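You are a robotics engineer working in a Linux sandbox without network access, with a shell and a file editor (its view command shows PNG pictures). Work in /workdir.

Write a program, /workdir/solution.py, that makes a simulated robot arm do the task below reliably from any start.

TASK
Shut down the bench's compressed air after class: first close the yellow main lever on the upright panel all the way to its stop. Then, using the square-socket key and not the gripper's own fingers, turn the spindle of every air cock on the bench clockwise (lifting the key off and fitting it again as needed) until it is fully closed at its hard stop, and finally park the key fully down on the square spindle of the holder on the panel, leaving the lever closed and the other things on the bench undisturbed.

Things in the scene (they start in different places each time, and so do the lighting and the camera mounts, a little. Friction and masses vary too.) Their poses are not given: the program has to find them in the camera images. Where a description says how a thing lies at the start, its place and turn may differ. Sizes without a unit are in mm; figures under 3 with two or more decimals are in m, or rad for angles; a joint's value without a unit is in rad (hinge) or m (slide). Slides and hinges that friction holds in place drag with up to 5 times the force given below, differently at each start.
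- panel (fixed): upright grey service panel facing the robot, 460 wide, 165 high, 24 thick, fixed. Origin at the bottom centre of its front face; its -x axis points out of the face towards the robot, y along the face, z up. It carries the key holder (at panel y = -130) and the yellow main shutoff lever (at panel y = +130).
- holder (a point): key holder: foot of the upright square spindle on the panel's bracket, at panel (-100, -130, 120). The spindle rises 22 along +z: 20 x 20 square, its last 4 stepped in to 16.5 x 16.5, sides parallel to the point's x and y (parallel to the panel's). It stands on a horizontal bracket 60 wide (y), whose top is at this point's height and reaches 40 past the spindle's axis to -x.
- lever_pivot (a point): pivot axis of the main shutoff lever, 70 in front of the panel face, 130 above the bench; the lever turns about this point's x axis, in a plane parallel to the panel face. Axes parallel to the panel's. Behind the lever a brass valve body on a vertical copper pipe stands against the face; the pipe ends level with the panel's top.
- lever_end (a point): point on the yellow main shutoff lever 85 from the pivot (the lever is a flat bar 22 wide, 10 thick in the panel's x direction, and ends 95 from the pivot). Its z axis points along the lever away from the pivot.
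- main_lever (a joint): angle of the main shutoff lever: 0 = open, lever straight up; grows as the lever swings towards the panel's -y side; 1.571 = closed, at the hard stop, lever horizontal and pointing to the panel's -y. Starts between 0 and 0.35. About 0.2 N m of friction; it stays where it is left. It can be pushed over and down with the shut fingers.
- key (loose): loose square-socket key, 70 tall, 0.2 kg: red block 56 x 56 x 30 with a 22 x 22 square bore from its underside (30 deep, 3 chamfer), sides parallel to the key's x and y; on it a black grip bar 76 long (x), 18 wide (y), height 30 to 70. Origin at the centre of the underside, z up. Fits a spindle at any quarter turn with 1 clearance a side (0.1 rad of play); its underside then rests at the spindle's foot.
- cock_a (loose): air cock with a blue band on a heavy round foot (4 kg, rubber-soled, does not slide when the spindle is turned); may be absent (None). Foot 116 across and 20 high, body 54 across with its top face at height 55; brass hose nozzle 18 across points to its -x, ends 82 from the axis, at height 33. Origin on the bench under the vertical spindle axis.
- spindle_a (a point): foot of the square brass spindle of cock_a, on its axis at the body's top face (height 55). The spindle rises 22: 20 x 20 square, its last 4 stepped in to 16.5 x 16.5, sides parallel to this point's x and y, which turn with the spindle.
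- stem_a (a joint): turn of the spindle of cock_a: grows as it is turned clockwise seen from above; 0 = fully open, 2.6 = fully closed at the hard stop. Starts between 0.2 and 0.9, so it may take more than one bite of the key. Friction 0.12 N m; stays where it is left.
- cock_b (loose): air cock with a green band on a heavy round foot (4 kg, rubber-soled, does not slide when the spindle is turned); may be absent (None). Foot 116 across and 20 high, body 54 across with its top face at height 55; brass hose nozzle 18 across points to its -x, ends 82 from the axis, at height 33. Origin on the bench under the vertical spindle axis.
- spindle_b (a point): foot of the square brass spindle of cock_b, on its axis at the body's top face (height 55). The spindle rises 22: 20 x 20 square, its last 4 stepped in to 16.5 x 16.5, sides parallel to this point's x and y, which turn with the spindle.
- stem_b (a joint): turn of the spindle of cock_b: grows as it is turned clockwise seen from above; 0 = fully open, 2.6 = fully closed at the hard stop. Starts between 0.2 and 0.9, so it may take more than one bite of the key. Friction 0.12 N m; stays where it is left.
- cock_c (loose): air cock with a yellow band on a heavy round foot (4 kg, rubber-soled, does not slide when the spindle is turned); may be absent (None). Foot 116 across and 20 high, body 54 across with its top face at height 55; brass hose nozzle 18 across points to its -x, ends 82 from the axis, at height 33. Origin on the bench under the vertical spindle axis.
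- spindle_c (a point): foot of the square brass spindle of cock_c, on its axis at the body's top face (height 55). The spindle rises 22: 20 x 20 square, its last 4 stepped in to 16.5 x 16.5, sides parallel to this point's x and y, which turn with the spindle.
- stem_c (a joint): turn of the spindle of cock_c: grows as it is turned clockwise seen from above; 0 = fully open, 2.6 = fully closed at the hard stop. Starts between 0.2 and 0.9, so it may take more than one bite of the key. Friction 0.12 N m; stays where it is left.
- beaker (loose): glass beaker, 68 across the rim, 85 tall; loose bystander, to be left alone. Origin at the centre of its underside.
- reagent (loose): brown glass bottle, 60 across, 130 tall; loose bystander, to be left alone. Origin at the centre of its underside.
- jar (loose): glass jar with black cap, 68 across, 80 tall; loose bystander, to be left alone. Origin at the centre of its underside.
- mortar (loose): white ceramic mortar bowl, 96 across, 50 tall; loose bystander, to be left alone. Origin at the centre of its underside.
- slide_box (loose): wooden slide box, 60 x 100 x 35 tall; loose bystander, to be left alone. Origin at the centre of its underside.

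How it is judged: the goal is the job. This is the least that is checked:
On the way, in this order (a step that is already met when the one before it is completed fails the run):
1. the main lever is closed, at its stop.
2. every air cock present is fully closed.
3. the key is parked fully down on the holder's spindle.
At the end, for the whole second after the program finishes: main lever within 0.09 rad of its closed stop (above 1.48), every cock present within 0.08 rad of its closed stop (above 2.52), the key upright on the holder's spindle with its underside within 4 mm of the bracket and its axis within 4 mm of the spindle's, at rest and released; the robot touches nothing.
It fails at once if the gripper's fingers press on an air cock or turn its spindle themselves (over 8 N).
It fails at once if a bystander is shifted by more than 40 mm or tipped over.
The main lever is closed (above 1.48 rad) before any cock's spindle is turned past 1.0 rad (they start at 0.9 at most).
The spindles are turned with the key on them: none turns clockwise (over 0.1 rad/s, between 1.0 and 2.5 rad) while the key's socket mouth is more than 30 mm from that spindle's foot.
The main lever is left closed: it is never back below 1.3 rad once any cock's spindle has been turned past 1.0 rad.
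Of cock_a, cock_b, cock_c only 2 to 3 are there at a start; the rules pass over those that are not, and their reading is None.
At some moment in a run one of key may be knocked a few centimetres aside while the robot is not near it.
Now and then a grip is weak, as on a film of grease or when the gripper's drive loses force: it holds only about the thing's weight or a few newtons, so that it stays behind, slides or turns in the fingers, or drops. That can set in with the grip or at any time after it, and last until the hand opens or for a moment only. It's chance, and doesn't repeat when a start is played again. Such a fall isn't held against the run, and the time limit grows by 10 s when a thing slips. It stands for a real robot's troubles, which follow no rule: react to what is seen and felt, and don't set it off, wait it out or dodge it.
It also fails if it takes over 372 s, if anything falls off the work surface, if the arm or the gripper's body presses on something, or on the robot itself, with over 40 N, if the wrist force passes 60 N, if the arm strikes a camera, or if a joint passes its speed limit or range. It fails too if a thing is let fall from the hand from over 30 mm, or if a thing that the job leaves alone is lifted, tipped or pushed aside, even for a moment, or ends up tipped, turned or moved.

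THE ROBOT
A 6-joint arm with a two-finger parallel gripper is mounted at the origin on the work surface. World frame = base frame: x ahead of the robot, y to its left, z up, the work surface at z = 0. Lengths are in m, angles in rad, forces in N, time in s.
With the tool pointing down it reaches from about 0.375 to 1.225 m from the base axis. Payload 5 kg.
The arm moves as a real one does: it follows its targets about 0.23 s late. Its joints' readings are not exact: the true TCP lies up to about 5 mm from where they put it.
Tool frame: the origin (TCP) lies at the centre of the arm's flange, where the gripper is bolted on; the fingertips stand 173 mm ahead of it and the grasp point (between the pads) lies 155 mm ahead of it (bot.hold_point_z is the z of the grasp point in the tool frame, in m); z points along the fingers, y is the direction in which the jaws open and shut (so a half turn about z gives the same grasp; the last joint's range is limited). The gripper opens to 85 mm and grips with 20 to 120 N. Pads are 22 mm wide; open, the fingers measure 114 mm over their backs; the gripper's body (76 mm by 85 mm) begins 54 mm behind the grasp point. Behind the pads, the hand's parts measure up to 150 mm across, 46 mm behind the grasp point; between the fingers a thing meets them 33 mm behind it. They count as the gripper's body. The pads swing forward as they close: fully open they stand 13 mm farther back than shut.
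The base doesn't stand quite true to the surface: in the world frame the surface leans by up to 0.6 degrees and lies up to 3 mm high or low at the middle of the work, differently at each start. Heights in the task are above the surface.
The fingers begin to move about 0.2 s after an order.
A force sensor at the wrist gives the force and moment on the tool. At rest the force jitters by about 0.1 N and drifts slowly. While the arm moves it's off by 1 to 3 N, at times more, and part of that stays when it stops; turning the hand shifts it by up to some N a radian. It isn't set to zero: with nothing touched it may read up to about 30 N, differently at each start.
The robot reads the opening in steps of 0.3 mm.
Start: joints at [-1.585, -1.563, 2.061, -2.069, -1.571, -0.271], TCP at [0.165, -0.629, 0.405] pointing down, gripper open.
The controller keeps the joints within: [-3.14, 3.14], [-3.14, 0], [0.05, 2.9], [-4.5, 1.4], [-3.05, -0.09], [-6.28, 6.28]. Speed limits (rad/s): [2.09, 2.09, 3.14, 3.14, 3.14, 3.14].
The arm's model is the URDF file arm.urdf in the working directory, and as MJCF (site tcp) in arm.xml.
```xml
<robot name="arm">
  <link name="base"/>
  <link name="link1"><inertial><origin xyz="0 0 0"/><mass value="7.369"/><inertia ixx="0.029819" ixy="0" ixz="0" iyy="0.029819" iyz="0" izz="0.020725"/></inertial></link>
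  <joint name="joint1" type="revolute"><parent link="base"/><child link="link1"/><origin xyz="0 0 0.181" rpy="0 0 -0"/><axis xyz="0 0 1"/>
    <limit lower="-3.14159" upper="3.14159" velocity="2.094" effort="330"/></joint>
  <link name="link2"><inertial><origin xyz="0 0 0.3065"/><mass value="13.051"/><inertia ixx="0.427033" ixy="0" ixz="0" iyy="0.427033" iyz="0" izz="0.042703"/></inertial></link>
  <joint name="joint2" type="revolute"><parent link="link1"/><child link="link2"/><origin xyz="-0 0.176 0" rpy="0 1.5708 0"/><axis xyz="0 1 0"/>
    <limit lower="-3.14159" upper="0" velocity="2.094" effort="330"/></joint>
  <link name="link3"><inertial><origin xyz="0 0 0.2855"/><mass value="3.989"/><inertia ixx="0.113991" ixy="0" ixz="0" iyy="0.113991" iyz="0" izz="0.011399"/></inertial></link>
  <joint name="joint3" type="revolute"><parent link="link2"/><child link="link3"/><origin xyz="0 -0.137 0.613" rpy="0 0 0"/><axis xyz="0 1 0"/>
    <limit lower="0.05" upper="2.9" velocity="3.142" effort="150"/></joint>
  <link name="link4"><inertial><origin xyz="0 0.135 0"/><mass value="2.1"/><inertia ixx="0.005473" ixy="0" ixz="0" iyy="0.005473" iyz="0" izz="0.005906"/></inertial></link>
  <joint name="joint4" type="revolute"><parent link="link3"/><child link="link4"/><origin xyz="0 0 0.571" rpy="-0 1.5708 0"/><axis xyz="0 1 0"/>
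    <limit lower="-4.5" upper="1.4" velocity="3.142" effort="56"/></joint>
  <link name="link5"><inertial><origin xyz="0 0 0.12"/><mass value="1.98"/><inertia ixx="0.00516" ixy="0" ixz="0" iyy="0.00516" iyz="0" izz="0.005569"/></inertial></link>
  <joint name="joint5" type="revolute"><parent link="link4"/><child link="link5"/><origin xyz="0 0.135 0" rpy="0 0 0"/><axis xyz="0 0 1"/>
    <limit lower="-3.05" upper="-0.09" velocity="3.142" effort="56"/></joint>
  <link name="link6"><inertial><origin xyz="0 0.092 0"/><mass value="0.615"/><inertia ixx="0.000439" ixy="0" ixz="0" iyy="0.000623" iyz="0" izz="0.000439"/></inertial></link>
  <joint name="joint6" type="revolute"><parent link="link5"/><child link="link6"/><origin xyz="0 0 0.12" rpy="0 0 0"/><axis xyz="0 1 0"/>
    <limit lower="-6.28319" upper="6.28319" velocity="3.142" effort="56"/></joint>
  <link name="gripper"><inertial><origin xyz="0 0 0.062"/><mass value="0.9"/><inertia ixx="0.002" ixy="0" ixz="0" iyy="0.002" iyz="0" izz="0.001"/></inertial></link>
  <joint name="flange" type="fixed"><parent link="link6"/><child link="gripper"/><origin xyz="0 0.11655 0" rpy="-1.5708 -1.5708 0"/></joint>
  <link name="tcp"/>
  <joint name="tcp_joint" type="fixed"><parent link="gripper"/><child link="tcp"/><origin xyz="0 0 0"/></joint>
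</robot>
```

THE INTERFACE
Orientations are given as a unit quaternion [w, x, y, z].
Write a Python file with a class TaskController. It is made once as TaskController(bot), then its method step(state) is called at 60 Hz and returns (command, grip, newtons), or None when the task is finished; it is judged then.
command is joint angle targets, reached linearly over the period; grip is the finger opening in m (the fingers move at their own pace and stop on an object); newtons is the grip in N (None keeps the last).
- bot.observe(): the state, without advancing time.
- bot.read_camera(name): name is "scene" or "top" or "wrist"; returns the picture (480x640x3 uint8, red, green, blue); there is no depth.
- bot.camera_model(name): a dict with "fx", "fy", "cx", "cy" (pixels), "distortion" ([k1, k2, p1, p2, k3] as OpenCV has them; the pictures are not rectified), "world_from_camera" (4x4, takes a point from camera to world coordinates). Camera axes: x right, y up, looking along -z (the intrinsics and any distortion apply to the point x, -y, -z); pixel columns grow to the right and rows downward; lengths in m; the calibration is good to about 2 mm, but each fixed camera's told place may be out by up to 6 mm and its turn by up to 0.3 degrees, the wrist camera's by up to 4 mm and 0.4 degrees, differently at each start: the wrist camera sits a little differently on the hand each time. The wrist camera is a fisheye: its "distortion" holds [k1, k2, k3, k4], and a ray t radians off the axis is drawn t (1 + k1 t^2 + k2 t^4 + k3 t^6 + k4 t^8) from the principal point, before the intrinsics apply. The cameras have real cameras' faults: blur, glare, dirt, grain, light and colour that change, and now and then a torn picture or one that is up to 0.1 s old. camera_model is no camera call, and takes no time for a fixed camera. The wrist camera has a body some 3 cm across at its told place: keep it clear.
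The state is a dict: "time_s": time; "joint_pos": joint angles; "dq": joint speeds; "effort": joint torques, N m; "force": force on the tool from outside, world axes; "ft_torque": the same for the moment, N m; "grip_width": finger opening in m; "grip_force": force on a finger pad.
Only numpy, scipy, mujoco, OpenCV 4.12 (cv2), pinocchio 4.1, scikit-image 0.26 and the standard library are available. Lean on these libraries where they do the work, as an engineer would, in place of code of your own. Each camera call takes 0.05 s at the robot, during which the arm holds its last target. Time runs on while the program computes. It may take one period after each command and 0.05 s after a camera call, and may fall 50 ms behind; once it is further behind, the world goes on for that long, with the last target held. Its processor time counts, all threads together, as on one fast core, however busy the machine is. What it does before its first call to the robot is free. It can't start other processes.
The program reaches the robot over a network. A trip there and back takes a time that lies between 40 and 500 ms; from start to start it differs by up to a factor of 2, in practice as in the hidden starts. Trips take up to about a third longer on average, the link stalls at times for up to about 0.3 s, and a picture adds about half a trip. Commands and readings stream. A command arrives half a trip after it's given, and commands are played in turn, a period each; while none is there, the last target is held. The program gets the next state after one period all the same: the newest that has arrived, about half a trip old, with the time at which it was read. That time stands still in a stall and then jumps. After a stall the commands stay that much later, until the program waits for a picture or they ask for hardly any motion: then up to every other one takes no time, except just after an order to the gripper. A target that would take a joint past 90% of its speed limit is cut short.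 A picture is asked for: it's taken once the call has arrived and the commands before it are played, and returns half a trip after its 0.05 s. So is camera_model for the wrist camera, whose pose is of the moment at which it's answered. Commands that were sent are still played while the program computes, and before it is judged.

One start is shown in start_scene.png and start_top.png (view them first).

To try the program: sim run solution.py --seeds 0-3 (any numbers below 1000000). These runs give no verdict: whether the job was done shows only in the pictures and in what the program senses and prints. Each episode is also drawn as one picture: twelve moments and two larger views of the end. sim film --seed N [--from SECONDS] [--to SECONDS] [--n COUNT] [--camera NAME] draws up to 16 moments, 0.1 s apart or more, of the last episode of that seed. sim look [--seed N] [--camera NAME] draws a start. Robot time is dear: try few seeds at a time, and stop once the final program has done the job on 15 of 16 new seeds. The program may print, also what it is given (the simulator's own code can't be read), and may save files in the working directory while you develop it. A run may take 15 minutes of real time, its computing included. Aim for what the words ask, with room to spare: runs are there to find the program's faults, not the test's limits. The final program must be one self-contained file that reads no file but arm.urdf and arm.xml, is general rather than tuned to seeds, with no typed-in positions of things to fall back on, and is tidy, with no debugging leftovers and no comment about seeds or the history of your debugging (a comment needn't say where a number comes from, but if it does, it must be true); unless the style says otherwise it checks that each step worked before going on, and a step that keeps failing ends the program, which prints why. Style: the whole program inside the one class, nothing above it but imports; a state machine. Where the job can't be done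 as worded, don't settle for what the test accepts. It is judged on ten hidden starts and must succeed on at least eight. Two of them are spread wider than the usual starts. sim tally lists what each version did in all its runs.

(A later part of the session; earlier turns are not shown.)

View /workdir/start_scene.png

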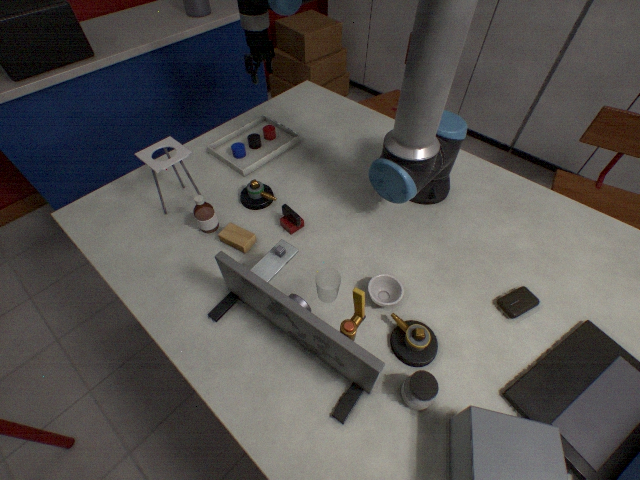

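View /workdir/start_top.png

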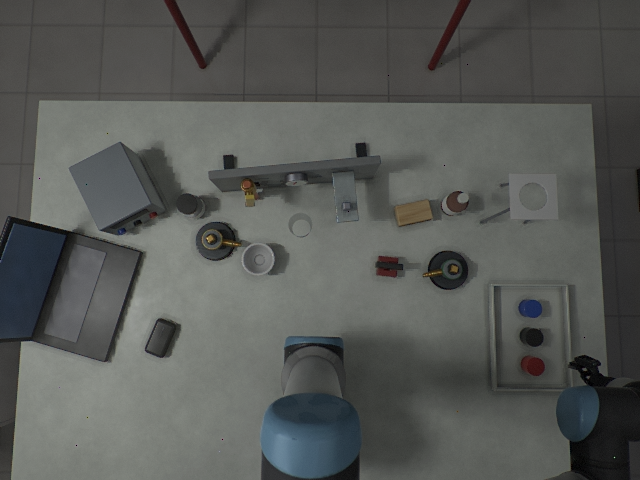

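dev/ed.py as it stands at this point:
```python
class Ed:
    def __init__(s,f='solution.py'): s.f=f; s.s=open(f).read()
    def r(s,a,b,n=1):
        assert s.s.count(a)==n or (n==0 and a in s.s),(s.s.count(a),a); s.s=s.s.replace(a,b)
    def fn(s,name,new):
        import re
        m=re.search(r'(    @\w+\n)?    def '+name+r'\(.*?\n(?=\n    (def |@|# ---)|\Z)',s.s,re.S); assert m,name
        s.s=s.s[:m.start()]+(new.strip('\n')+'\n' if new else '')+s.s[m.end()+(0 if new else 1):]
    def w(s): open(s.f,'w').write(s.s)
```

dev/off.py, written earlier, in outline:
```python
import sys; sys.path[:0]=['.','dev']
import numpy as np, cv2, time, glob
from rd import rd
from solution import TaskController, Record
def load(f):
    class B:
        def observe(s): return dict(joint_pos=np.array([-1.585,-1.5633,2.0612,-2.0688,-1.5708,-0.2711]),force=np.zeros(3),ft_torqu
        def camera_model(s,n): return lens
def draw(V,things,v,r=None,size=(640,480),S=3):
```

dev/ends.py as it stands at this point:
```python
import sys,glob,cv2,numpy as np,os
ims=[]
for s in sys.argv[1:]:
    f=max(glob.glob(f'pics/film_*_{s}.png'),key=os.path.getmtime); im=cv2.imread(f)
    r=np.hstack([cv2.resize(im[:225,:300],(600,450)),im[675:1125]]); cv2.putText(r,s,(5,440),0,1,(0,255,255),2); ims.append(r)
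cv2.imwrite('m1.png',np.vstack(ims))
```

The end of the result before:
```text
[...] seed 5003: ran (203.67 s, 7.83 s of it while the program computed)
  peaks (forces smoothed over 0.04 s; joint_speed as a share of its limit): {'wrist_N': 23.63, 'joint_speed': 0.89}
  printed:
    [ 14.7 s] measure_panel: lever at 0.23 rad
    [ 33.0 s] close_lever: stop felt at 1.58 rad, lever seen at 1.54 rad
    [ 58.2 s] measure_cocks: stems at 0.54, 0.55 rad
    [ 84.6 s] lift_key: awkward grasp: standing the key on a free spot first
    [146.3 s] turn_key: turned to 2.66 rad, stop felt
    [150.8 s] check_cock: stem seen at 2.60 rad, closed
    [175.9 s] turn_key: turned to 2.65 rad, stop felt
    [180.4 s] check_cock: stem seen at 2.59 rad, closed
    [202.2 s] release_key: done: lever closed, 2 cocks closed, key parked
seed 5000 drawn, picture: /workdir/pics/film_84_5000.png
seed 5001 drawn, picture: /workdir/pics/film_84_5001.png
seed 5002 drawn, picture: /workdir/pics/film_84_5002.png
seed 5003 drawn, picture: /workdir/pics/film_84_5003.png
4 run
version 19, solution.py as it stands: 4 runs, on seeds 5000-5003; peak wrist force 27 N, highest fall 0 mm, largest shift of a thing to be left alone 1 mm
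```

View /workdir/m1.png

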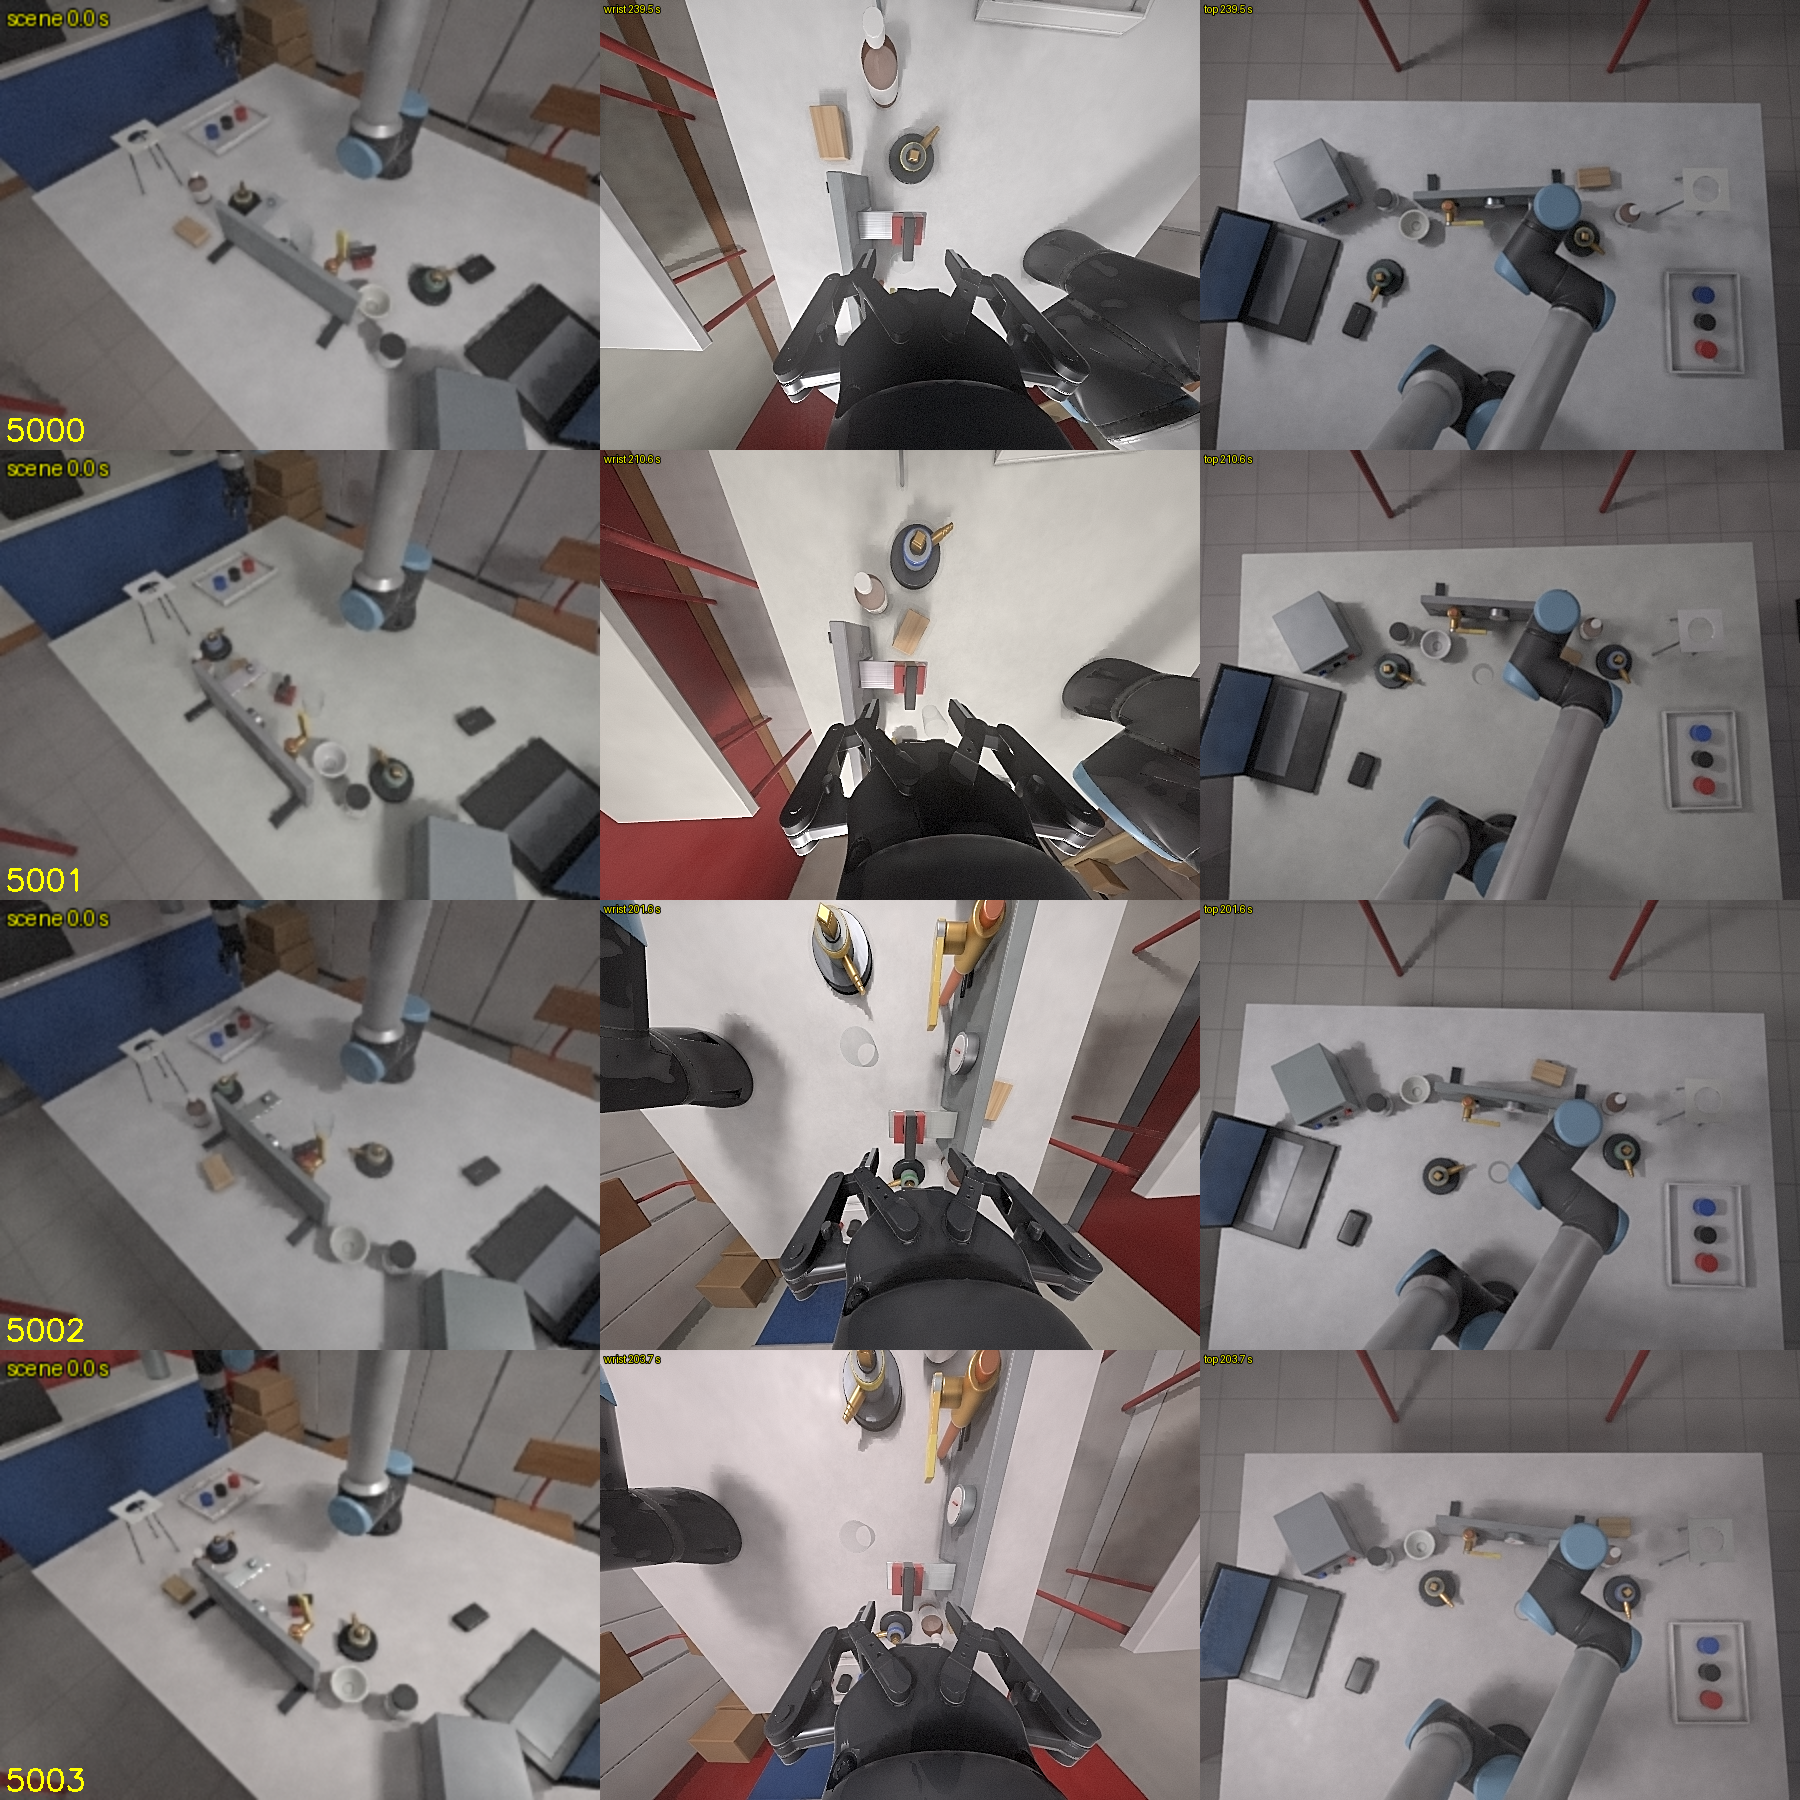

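```bash
cd /workdir && cat > dev/e37.py <<'E'
from ed import Ed
e=Ed()
e.r("""        count = int(duration / self.DT) + 1
        for i in range(1, count + 1):
            if np.linalg.norm(self.load[:3]) > limit:
                self.command(self.measured_pose())
                return False
            self.command(start + change * (i / count) ** 2 * (3 - 2 * i / count))
            yield
""","""        progress, pace = 0.0, 1.0
        while progress < 1:
            if np.linalg.norm(self.load[:3]) > limit:
                self.command(self.measured_pose())
                return False
            progress, before = min(progress + pace * self.DT / max(duration, self.DT), 1), self.joints
            self.command(start + change * progress ** 2 * (3 - 2 * progress))
            pace = min(pace / np.max(np.abs(self.joints - before) / self.DT / self.JOINT_SPEEDS + 1e-6), 1)
            yield
""")
e.r("    OPEN, AJAR","    JOINT_SPEEDS = 0.6 * np.array([2.09, 2.09, 3.14, 3.14, 3.14, 3.14])\n    OPEN, AJAR")
e.r("""        yield from self.travel(x, y, self.OVER_LEVER, self.nearest_turn(yaw))
        yield from self.move(tilt=(0, lean)""","""        yield from self.move(tilt=(0, 0), turn_speed=0.8)
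        yield from self.travel(x, y, self.OVER_LEVER, self.nearest_turn(yaw))
        yield from self.move(tilt=(0, lean)""")
e.w()
E
python dev/e37.py; cat > dev/b21.py <<'E'
from off import *
V=load('data/run_5046627755.pkl'); V.calibration[:]=0; L=np.array([2.09,2.09,3.14,3.14,3.14,3.14]); rng=np.random.default_rng(0); m=0
for i in range(40):
    r,a=rng.uniform(.33,.65),rng.uniform(-1,1); goal=np.array([r*np.cos(a),r*np.sin(a),.2,rng.uniform(-4,4)]); Q=[V.joints]
    for _ in V.travel(*goal): Q.append(V.joints)
    v=np.abs(np.diff(Q,axis=0))*60/L; m=max(m,v.max()); assert np.allclose(V.pose[:4],goal) and np.allclose(V.hand_matrix(V.joints)[:3,3],goal[:3],atol=1e-5)
print(m)
E
python dev/b21.py; md5sum solution.py; sim run solution.py --seeds 5003-5006 2>&1 | cut -c1-200; sim tally | tail -1; python dev/ends.py 5003 5004 5005 5006
```

View /workdir/m1.png

```text
0.6160245519737302
2198de02c15f98f8b2fc33087273d5b3  solution.py
seed 5003: ran (222.76 s, 7.55 s of it while the program computed)
  peaks (forces smoothed over 0.04 s; joint_speed as a share of its limit): {'wrist_N': 23.61, 'joint_speed': 0.59}
  printed:
    [ 14.7 s] measure_panel: lever at 0.23 rad
    [ 33.3 s] close_lever: stop felt at 1.58 rad, lever seen at 1.54 rad
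    [ 58.4 s] measure_cocks: stems at 0.54, 0.54 rad
    [ 84.1 s] lift_key: awkward grasp: standing the key on a free spot first
    [121.1 s] lift_key: weak grip: taking the key afresh
    [165.6 s] turn_key: turned to 2.66 rad, stop felt
    [170.1 s] check_cock: stem seen at 2.59 rad, closed
    [195.1 s] turn_key: turned to 2.65 rad, stop felt
    [199.6 s] check_cock: stem seen at 2.60 rad, closed
    [221.3 s] release_key: done: lever closed, 2 cocks closed, key parked
seed 5004: ran (159.78 s, 5.74 s of it while the program computed)
  peaks (forces smoothed over 0.04 s; joint_speed as a share of its limit): {'wrist_N': 30.55, 'joint_speed': 0.59}
  printed:
    [ 15.1 s] measure_panel: lever at 0.02 rad
    [ 35.5 s] close_lever: stop felt at 1.62 rad, lever seen at 1.56 rad
    [ 59.6 s] measure_cocks: stems at 0.74, 0.50 rad
    [102.0 s] turn_key: turned to 2.67 rad, stop felt
    [106.6 s] check_cock: stem seen at 2.59 rad, closed
    [131.7 s] turn_key: turned to 2.70 rad, stop felt
    [136.1 s] check_cock: stem seen at 2.62 rad, closed
    [158.4 s] release_key: done: lever closed, 2 cocks closed, key parked
seed 5005: ran (219.78 s, 8.33 s of it while the program computed)
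  peaks (forces smoothed over 0.04 s; joint_speed as a share of its limit): {'wrist_N': 20.59, 'joint_speed': 0.59}
  printed:
    [ 15.0 s] measure_panel: lever at 0.18 rad
    [ 33.7 s] close_lever: stop felt at 1.59 rad, lever seen at 1.55 rad
    [ 68.7 s] measure_cocks: stems at 0.68, 0.71, 0.86 rad
    [ 85.9 s] lift_key: weak grip: taking the key afresh
    [129.6 s] turn_key: turned to 2.64 rad, stop felt
    [134.1 s] check_cock: stem seen at 2.60 rad, closed
    [158.4 s] turn_key: turned to 2.70 rad, stop felt
    [165.4 s] check_cock: stem seen at 2.59 rad, closed
    [190.8 s] turn_key: turned to 2.69 rad, stop felt
    [195.2 s] check_cock: stem seen at 2.61 rad, closed
    [218.3 s] release_key: done: lever closed, 3 cocks closed, key parked
seed 5006: ran (165.87 s, 8.35 s of it while the program computed)
  peaks (forces smoothed over 0.04 s; joint_speed as a share of its limit): {'wrist_N': 33.68, 'joint_speed': 0.59}
  printed:
    [ 15.0 s] measure_panel: lever at 0.15 rad
    [ 34.3 s] close_lever: stop felt at 1.59 rad, lever seen at 1.57 rad
    [ 58.0 s] measure_cocks: stems at 0.48, 0.45 rad
    [107.0 s] turn_key: turned to 2.71 rad, stop felt
    [111.7 s] check_cock: stem seen at 2.62 rad, closed
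    [136.7 s] turn_key: turned to 2.70 rad, stop felt
    [141.4 s] check_cock: stem seen at 2.61 rad, closed
    [164.4 s] release_key: done: lever closed, 2 cocks closed, key parked
seed 5003 drawn, picture: /workdir/pics/film_88_5003.png
seed 5004 drawn, picture: /workdir/pics/film_88_5004.png
seed 5005 drawn, picture: /workdir/pics/film_88_5005.png
seed 5006 drawn, picture: /workdir/pics/film_88_5006.png
4 run
version 20, solution.py as it stands: 4 runs, on seeds 5003-5006; peak wrist force 34 N, highest fall 0 mm, largest shift of a thing to be left alone 0 mm
```

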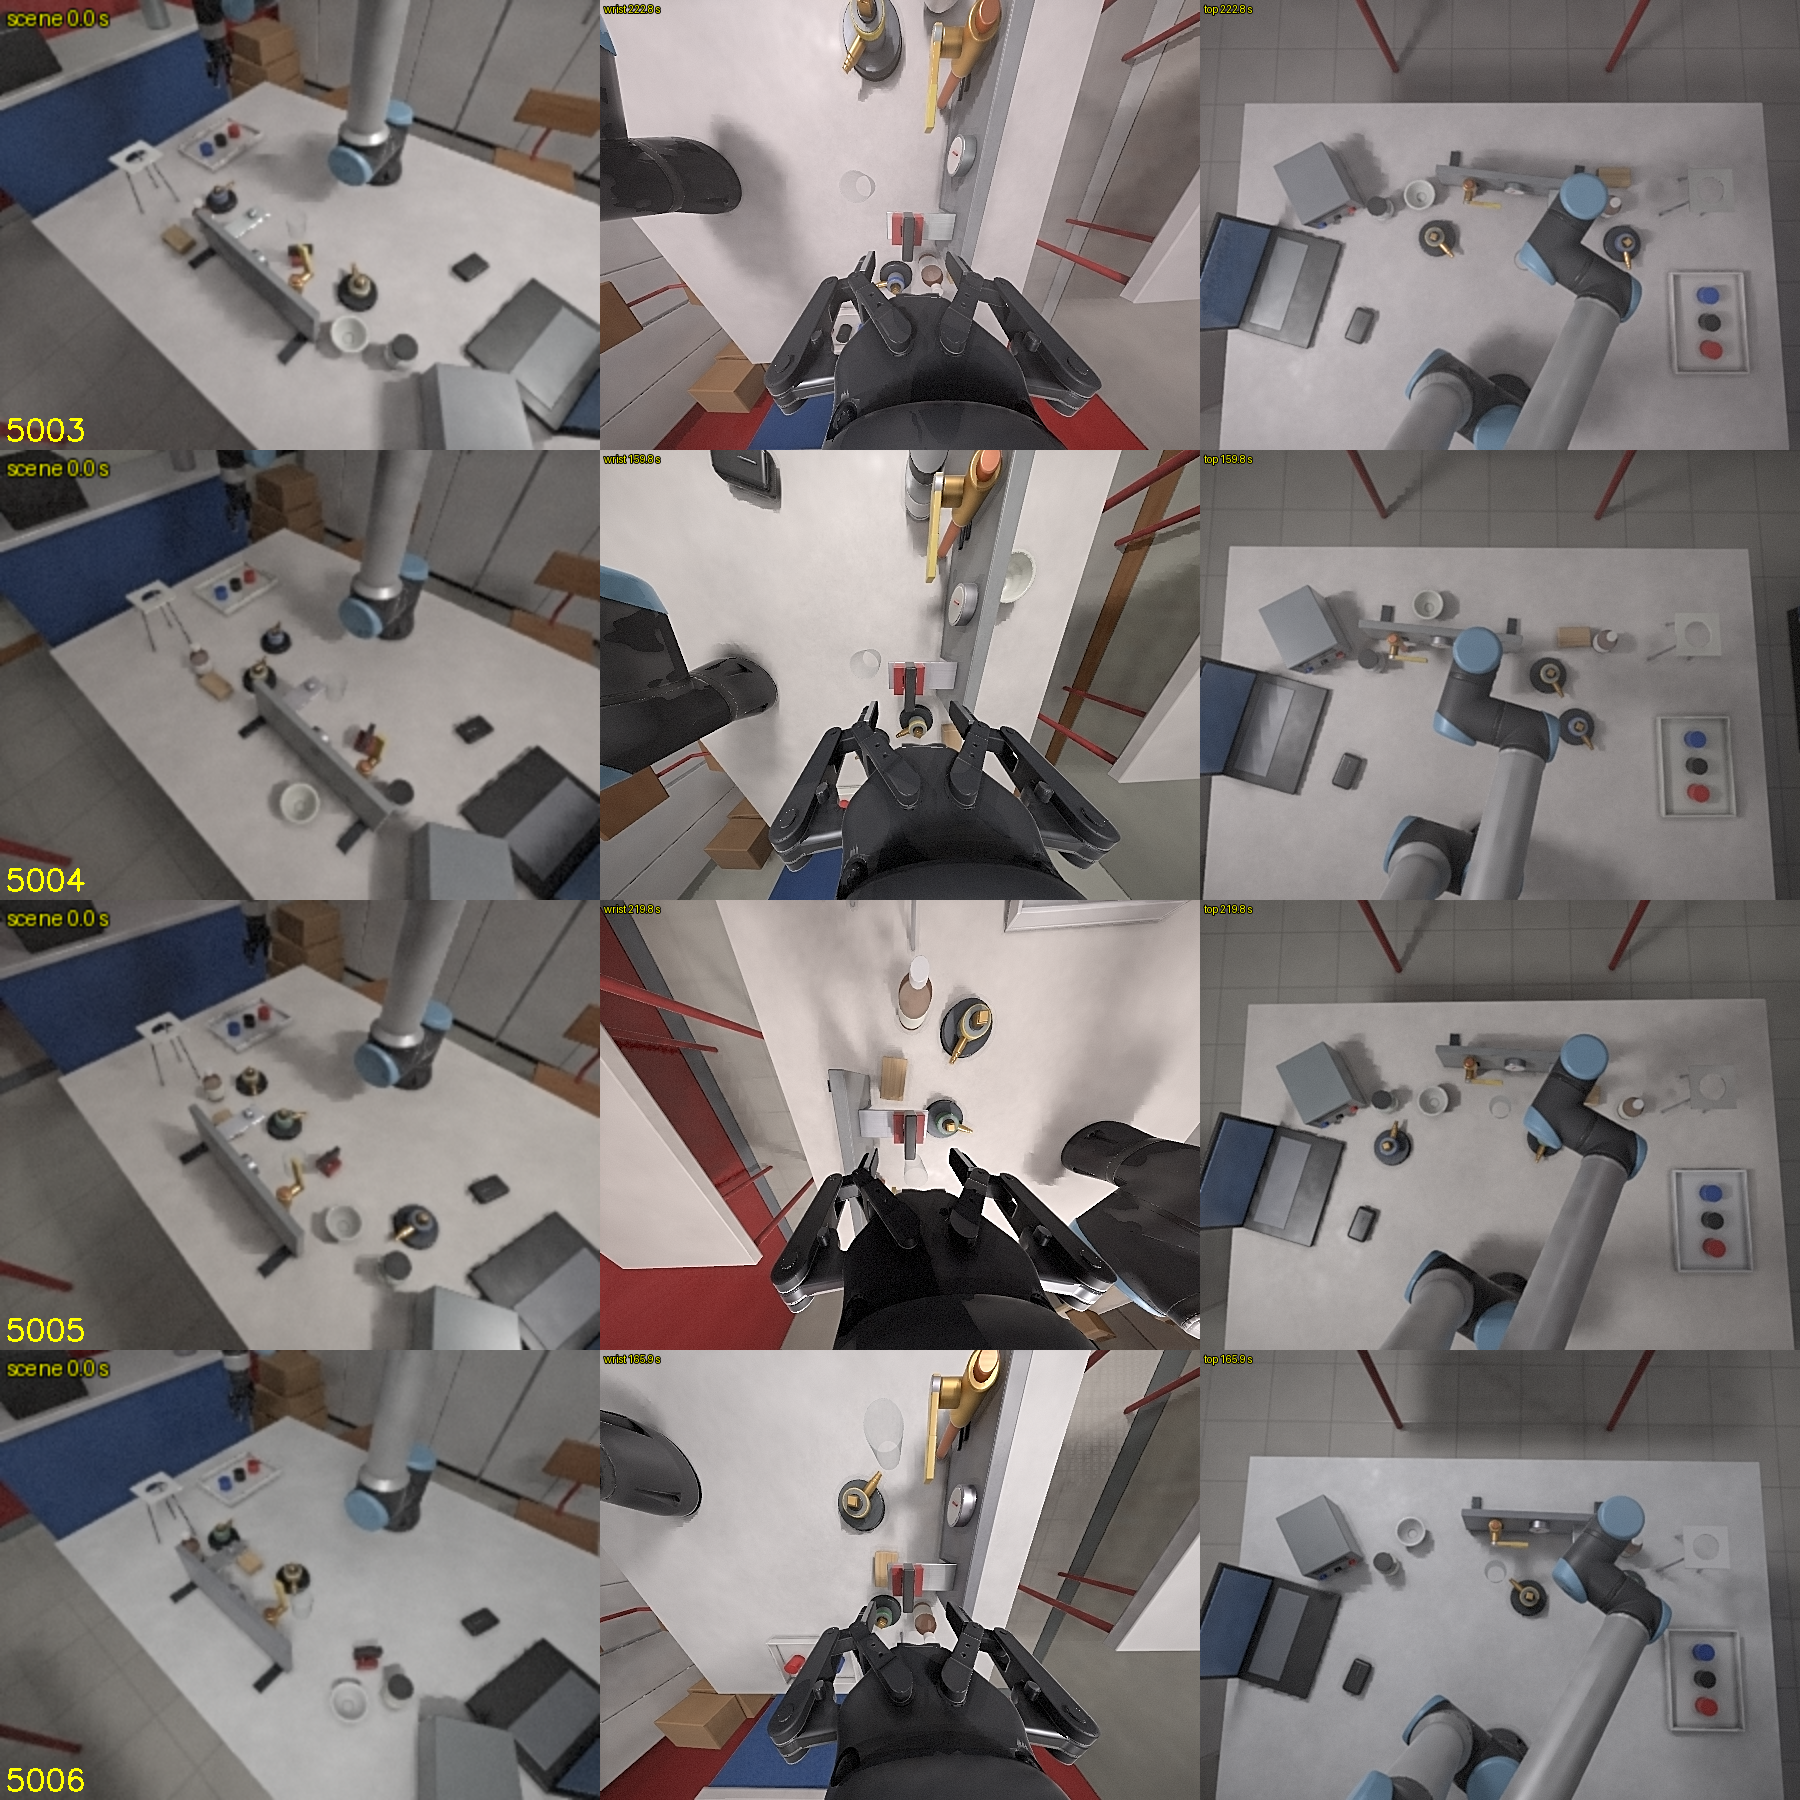

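```bash
cd /workdir && md5sum solution.py && sim run solution.py --seeds 5007-5010 2>&1 | cut -c1-200; sim tally | tail -1; python dev/ends.py 5007 5008 5009 5010
```

```text
2198de02c15f98f8b2fc33087273d5b3  solution.py
seed 5007: ran (153.44 s, 7.01 s of it while the program computed)
  peaks (forces smoothed over 0.04 s; joint_speed as a share of its limit): {'wrist_N': 17.12, 'joint_speed': 0.6}
  printed:
    [ 15.2 s] measure_panel: lever at 0.30 rad
    [ 31.6 s] close_lever: stop felt at 1.54 rad, lever seen at 1.55 rad
    [ 56.4 s] measure_cocks: stems at 0.88, 0.85 rad
    [ 98.0 s] turn_key: turned to 2.68 rad, stop felt
    [102.4 s] check_cock: stem seen at 2.60 rad, closed
    [125.7 s] turn_key: turned to 2.64 rad, stop felt
    [130.0 s] check_cock: stem seen at 2.60 rad, closed
    [152.0 s] release_key: done: lever closed, 2 cocks closed, key parked
seed 5008: ran (155.82 s, 6.62 s of it while the program computed)
  peaks (forces smoothed over 0.04 s; joint_speed as a share of its limit): {'wrist_N': 24.21, 'joint_speed': 0.57}
  printed:
    [ 15.0 s] measure_panel: lever at -0.02 rad
    [ 34.0 s] close_lever: stop felt at 1.58 rad, lever seen at 1.54 rad
    [ 57.4 s] measure_cocks: stems at 0.65, 0.88 rad
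    [100.0 s] turn_key: turned to 2.66 rad, stop felt
    [104.5 s] check_cock: stem seen at 2.61 rad, closed
    [129.4 s] turn_key: turned to 2.67 rad, stop felt
    [133.9 s] check_cock: stem seen at 2.61 rad, closed
    [154.4 s] release_key: done: lever closed, 2 cocks closed, key parked
seed 5009: ran (200.87 s, 8.96 s of it while the program computed)
  peaks (forces smoothed over 0.04 s; joint_speed as a share of its limit): {'wrist_N': 28.65, 'joint_speed': 0.59}
  printed:
    [ 15.3 s] measure_panel: lever at 0.25 rad
    [ 34.9 s] close_lever: stop felt at 1.61 rad, lever seen at 1.57 rad
    [ 67.1 s] measure_cocks: stems at 0.76, 0.56, 0.53 rad
    [113.0 s] turn_key: turned to 2.71 rad, stop felt
    [119.9 s] check_cock: stem seen at 2.60 rad, closed
    [144.5 s] turn_key: turned to 2.68 rad, stop felt
    [148.8 s] check_cock: stem seen at 2.59 rad, closed
    [173.2 s] turn_key: turned to 2.68 rad, stop felt
    [177.6 s] check_cock: stem seen at 2.62 rad, closed
    [199.4 s] release_key: done: lever closed, 3 cocks closed, key parked
seed 5010: ran (245.24 s, 9.49 s of it while the program computed)
  peaks (forces smoothed over 0.04 s; joint_speed as a share of its limit): {'wrist_N': 29.68, 'joint_speed': 0.6}
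  printed:
    [ 15.6 s] measure_panel: lever at 0.15 rad
    [ 35.1 s] close_lever: stop felt at 1.59 rad, lever seen at 1.53 rad
    [ 69.9 s] measure_cocks: stems at 0.25, 0.59, 0.44 rad
    [ 93.6 s] lift_key: awkward grasp: standing the key on a free spot first
    [156.7 s] turn_key: turned to 2.71 rad, stop felt
    [161.4 s] check_cock: stem seen at 2.62 rad, closed
    [187.1 s] turn_key: turned to 2.70 rad, stop felt
    [191.8 s] check_cock: stem seen at 2.62 rad, closed
    [215.6 s] turn_key: turned to 2.70 rad, stop felt
    [220.4 s] check_cock: stem seen at 2.61 rad, closed
    [243.7 s] release_key: done: lever closed, 3 cocks closed, key parked
seed 5007 drawn, picture: /workdir/pics/film_92_5007.png
seed 5008 drawn, picture: /workdir/pics/film_92_5008.png
seed 5009 drawn, picture: /workdir/pics/film_92_5009.png
seed 5010 drawn, picture: /workdir/pics/film_92_5010.png
4 run
version 20, solution.py as it stands: 8 runs, on seeds 5003-5010; peak wrist force 34 N, highest fall 0 mm, largest shift of a thing to be left alone 0 mm
```

View /workdir/m1.png

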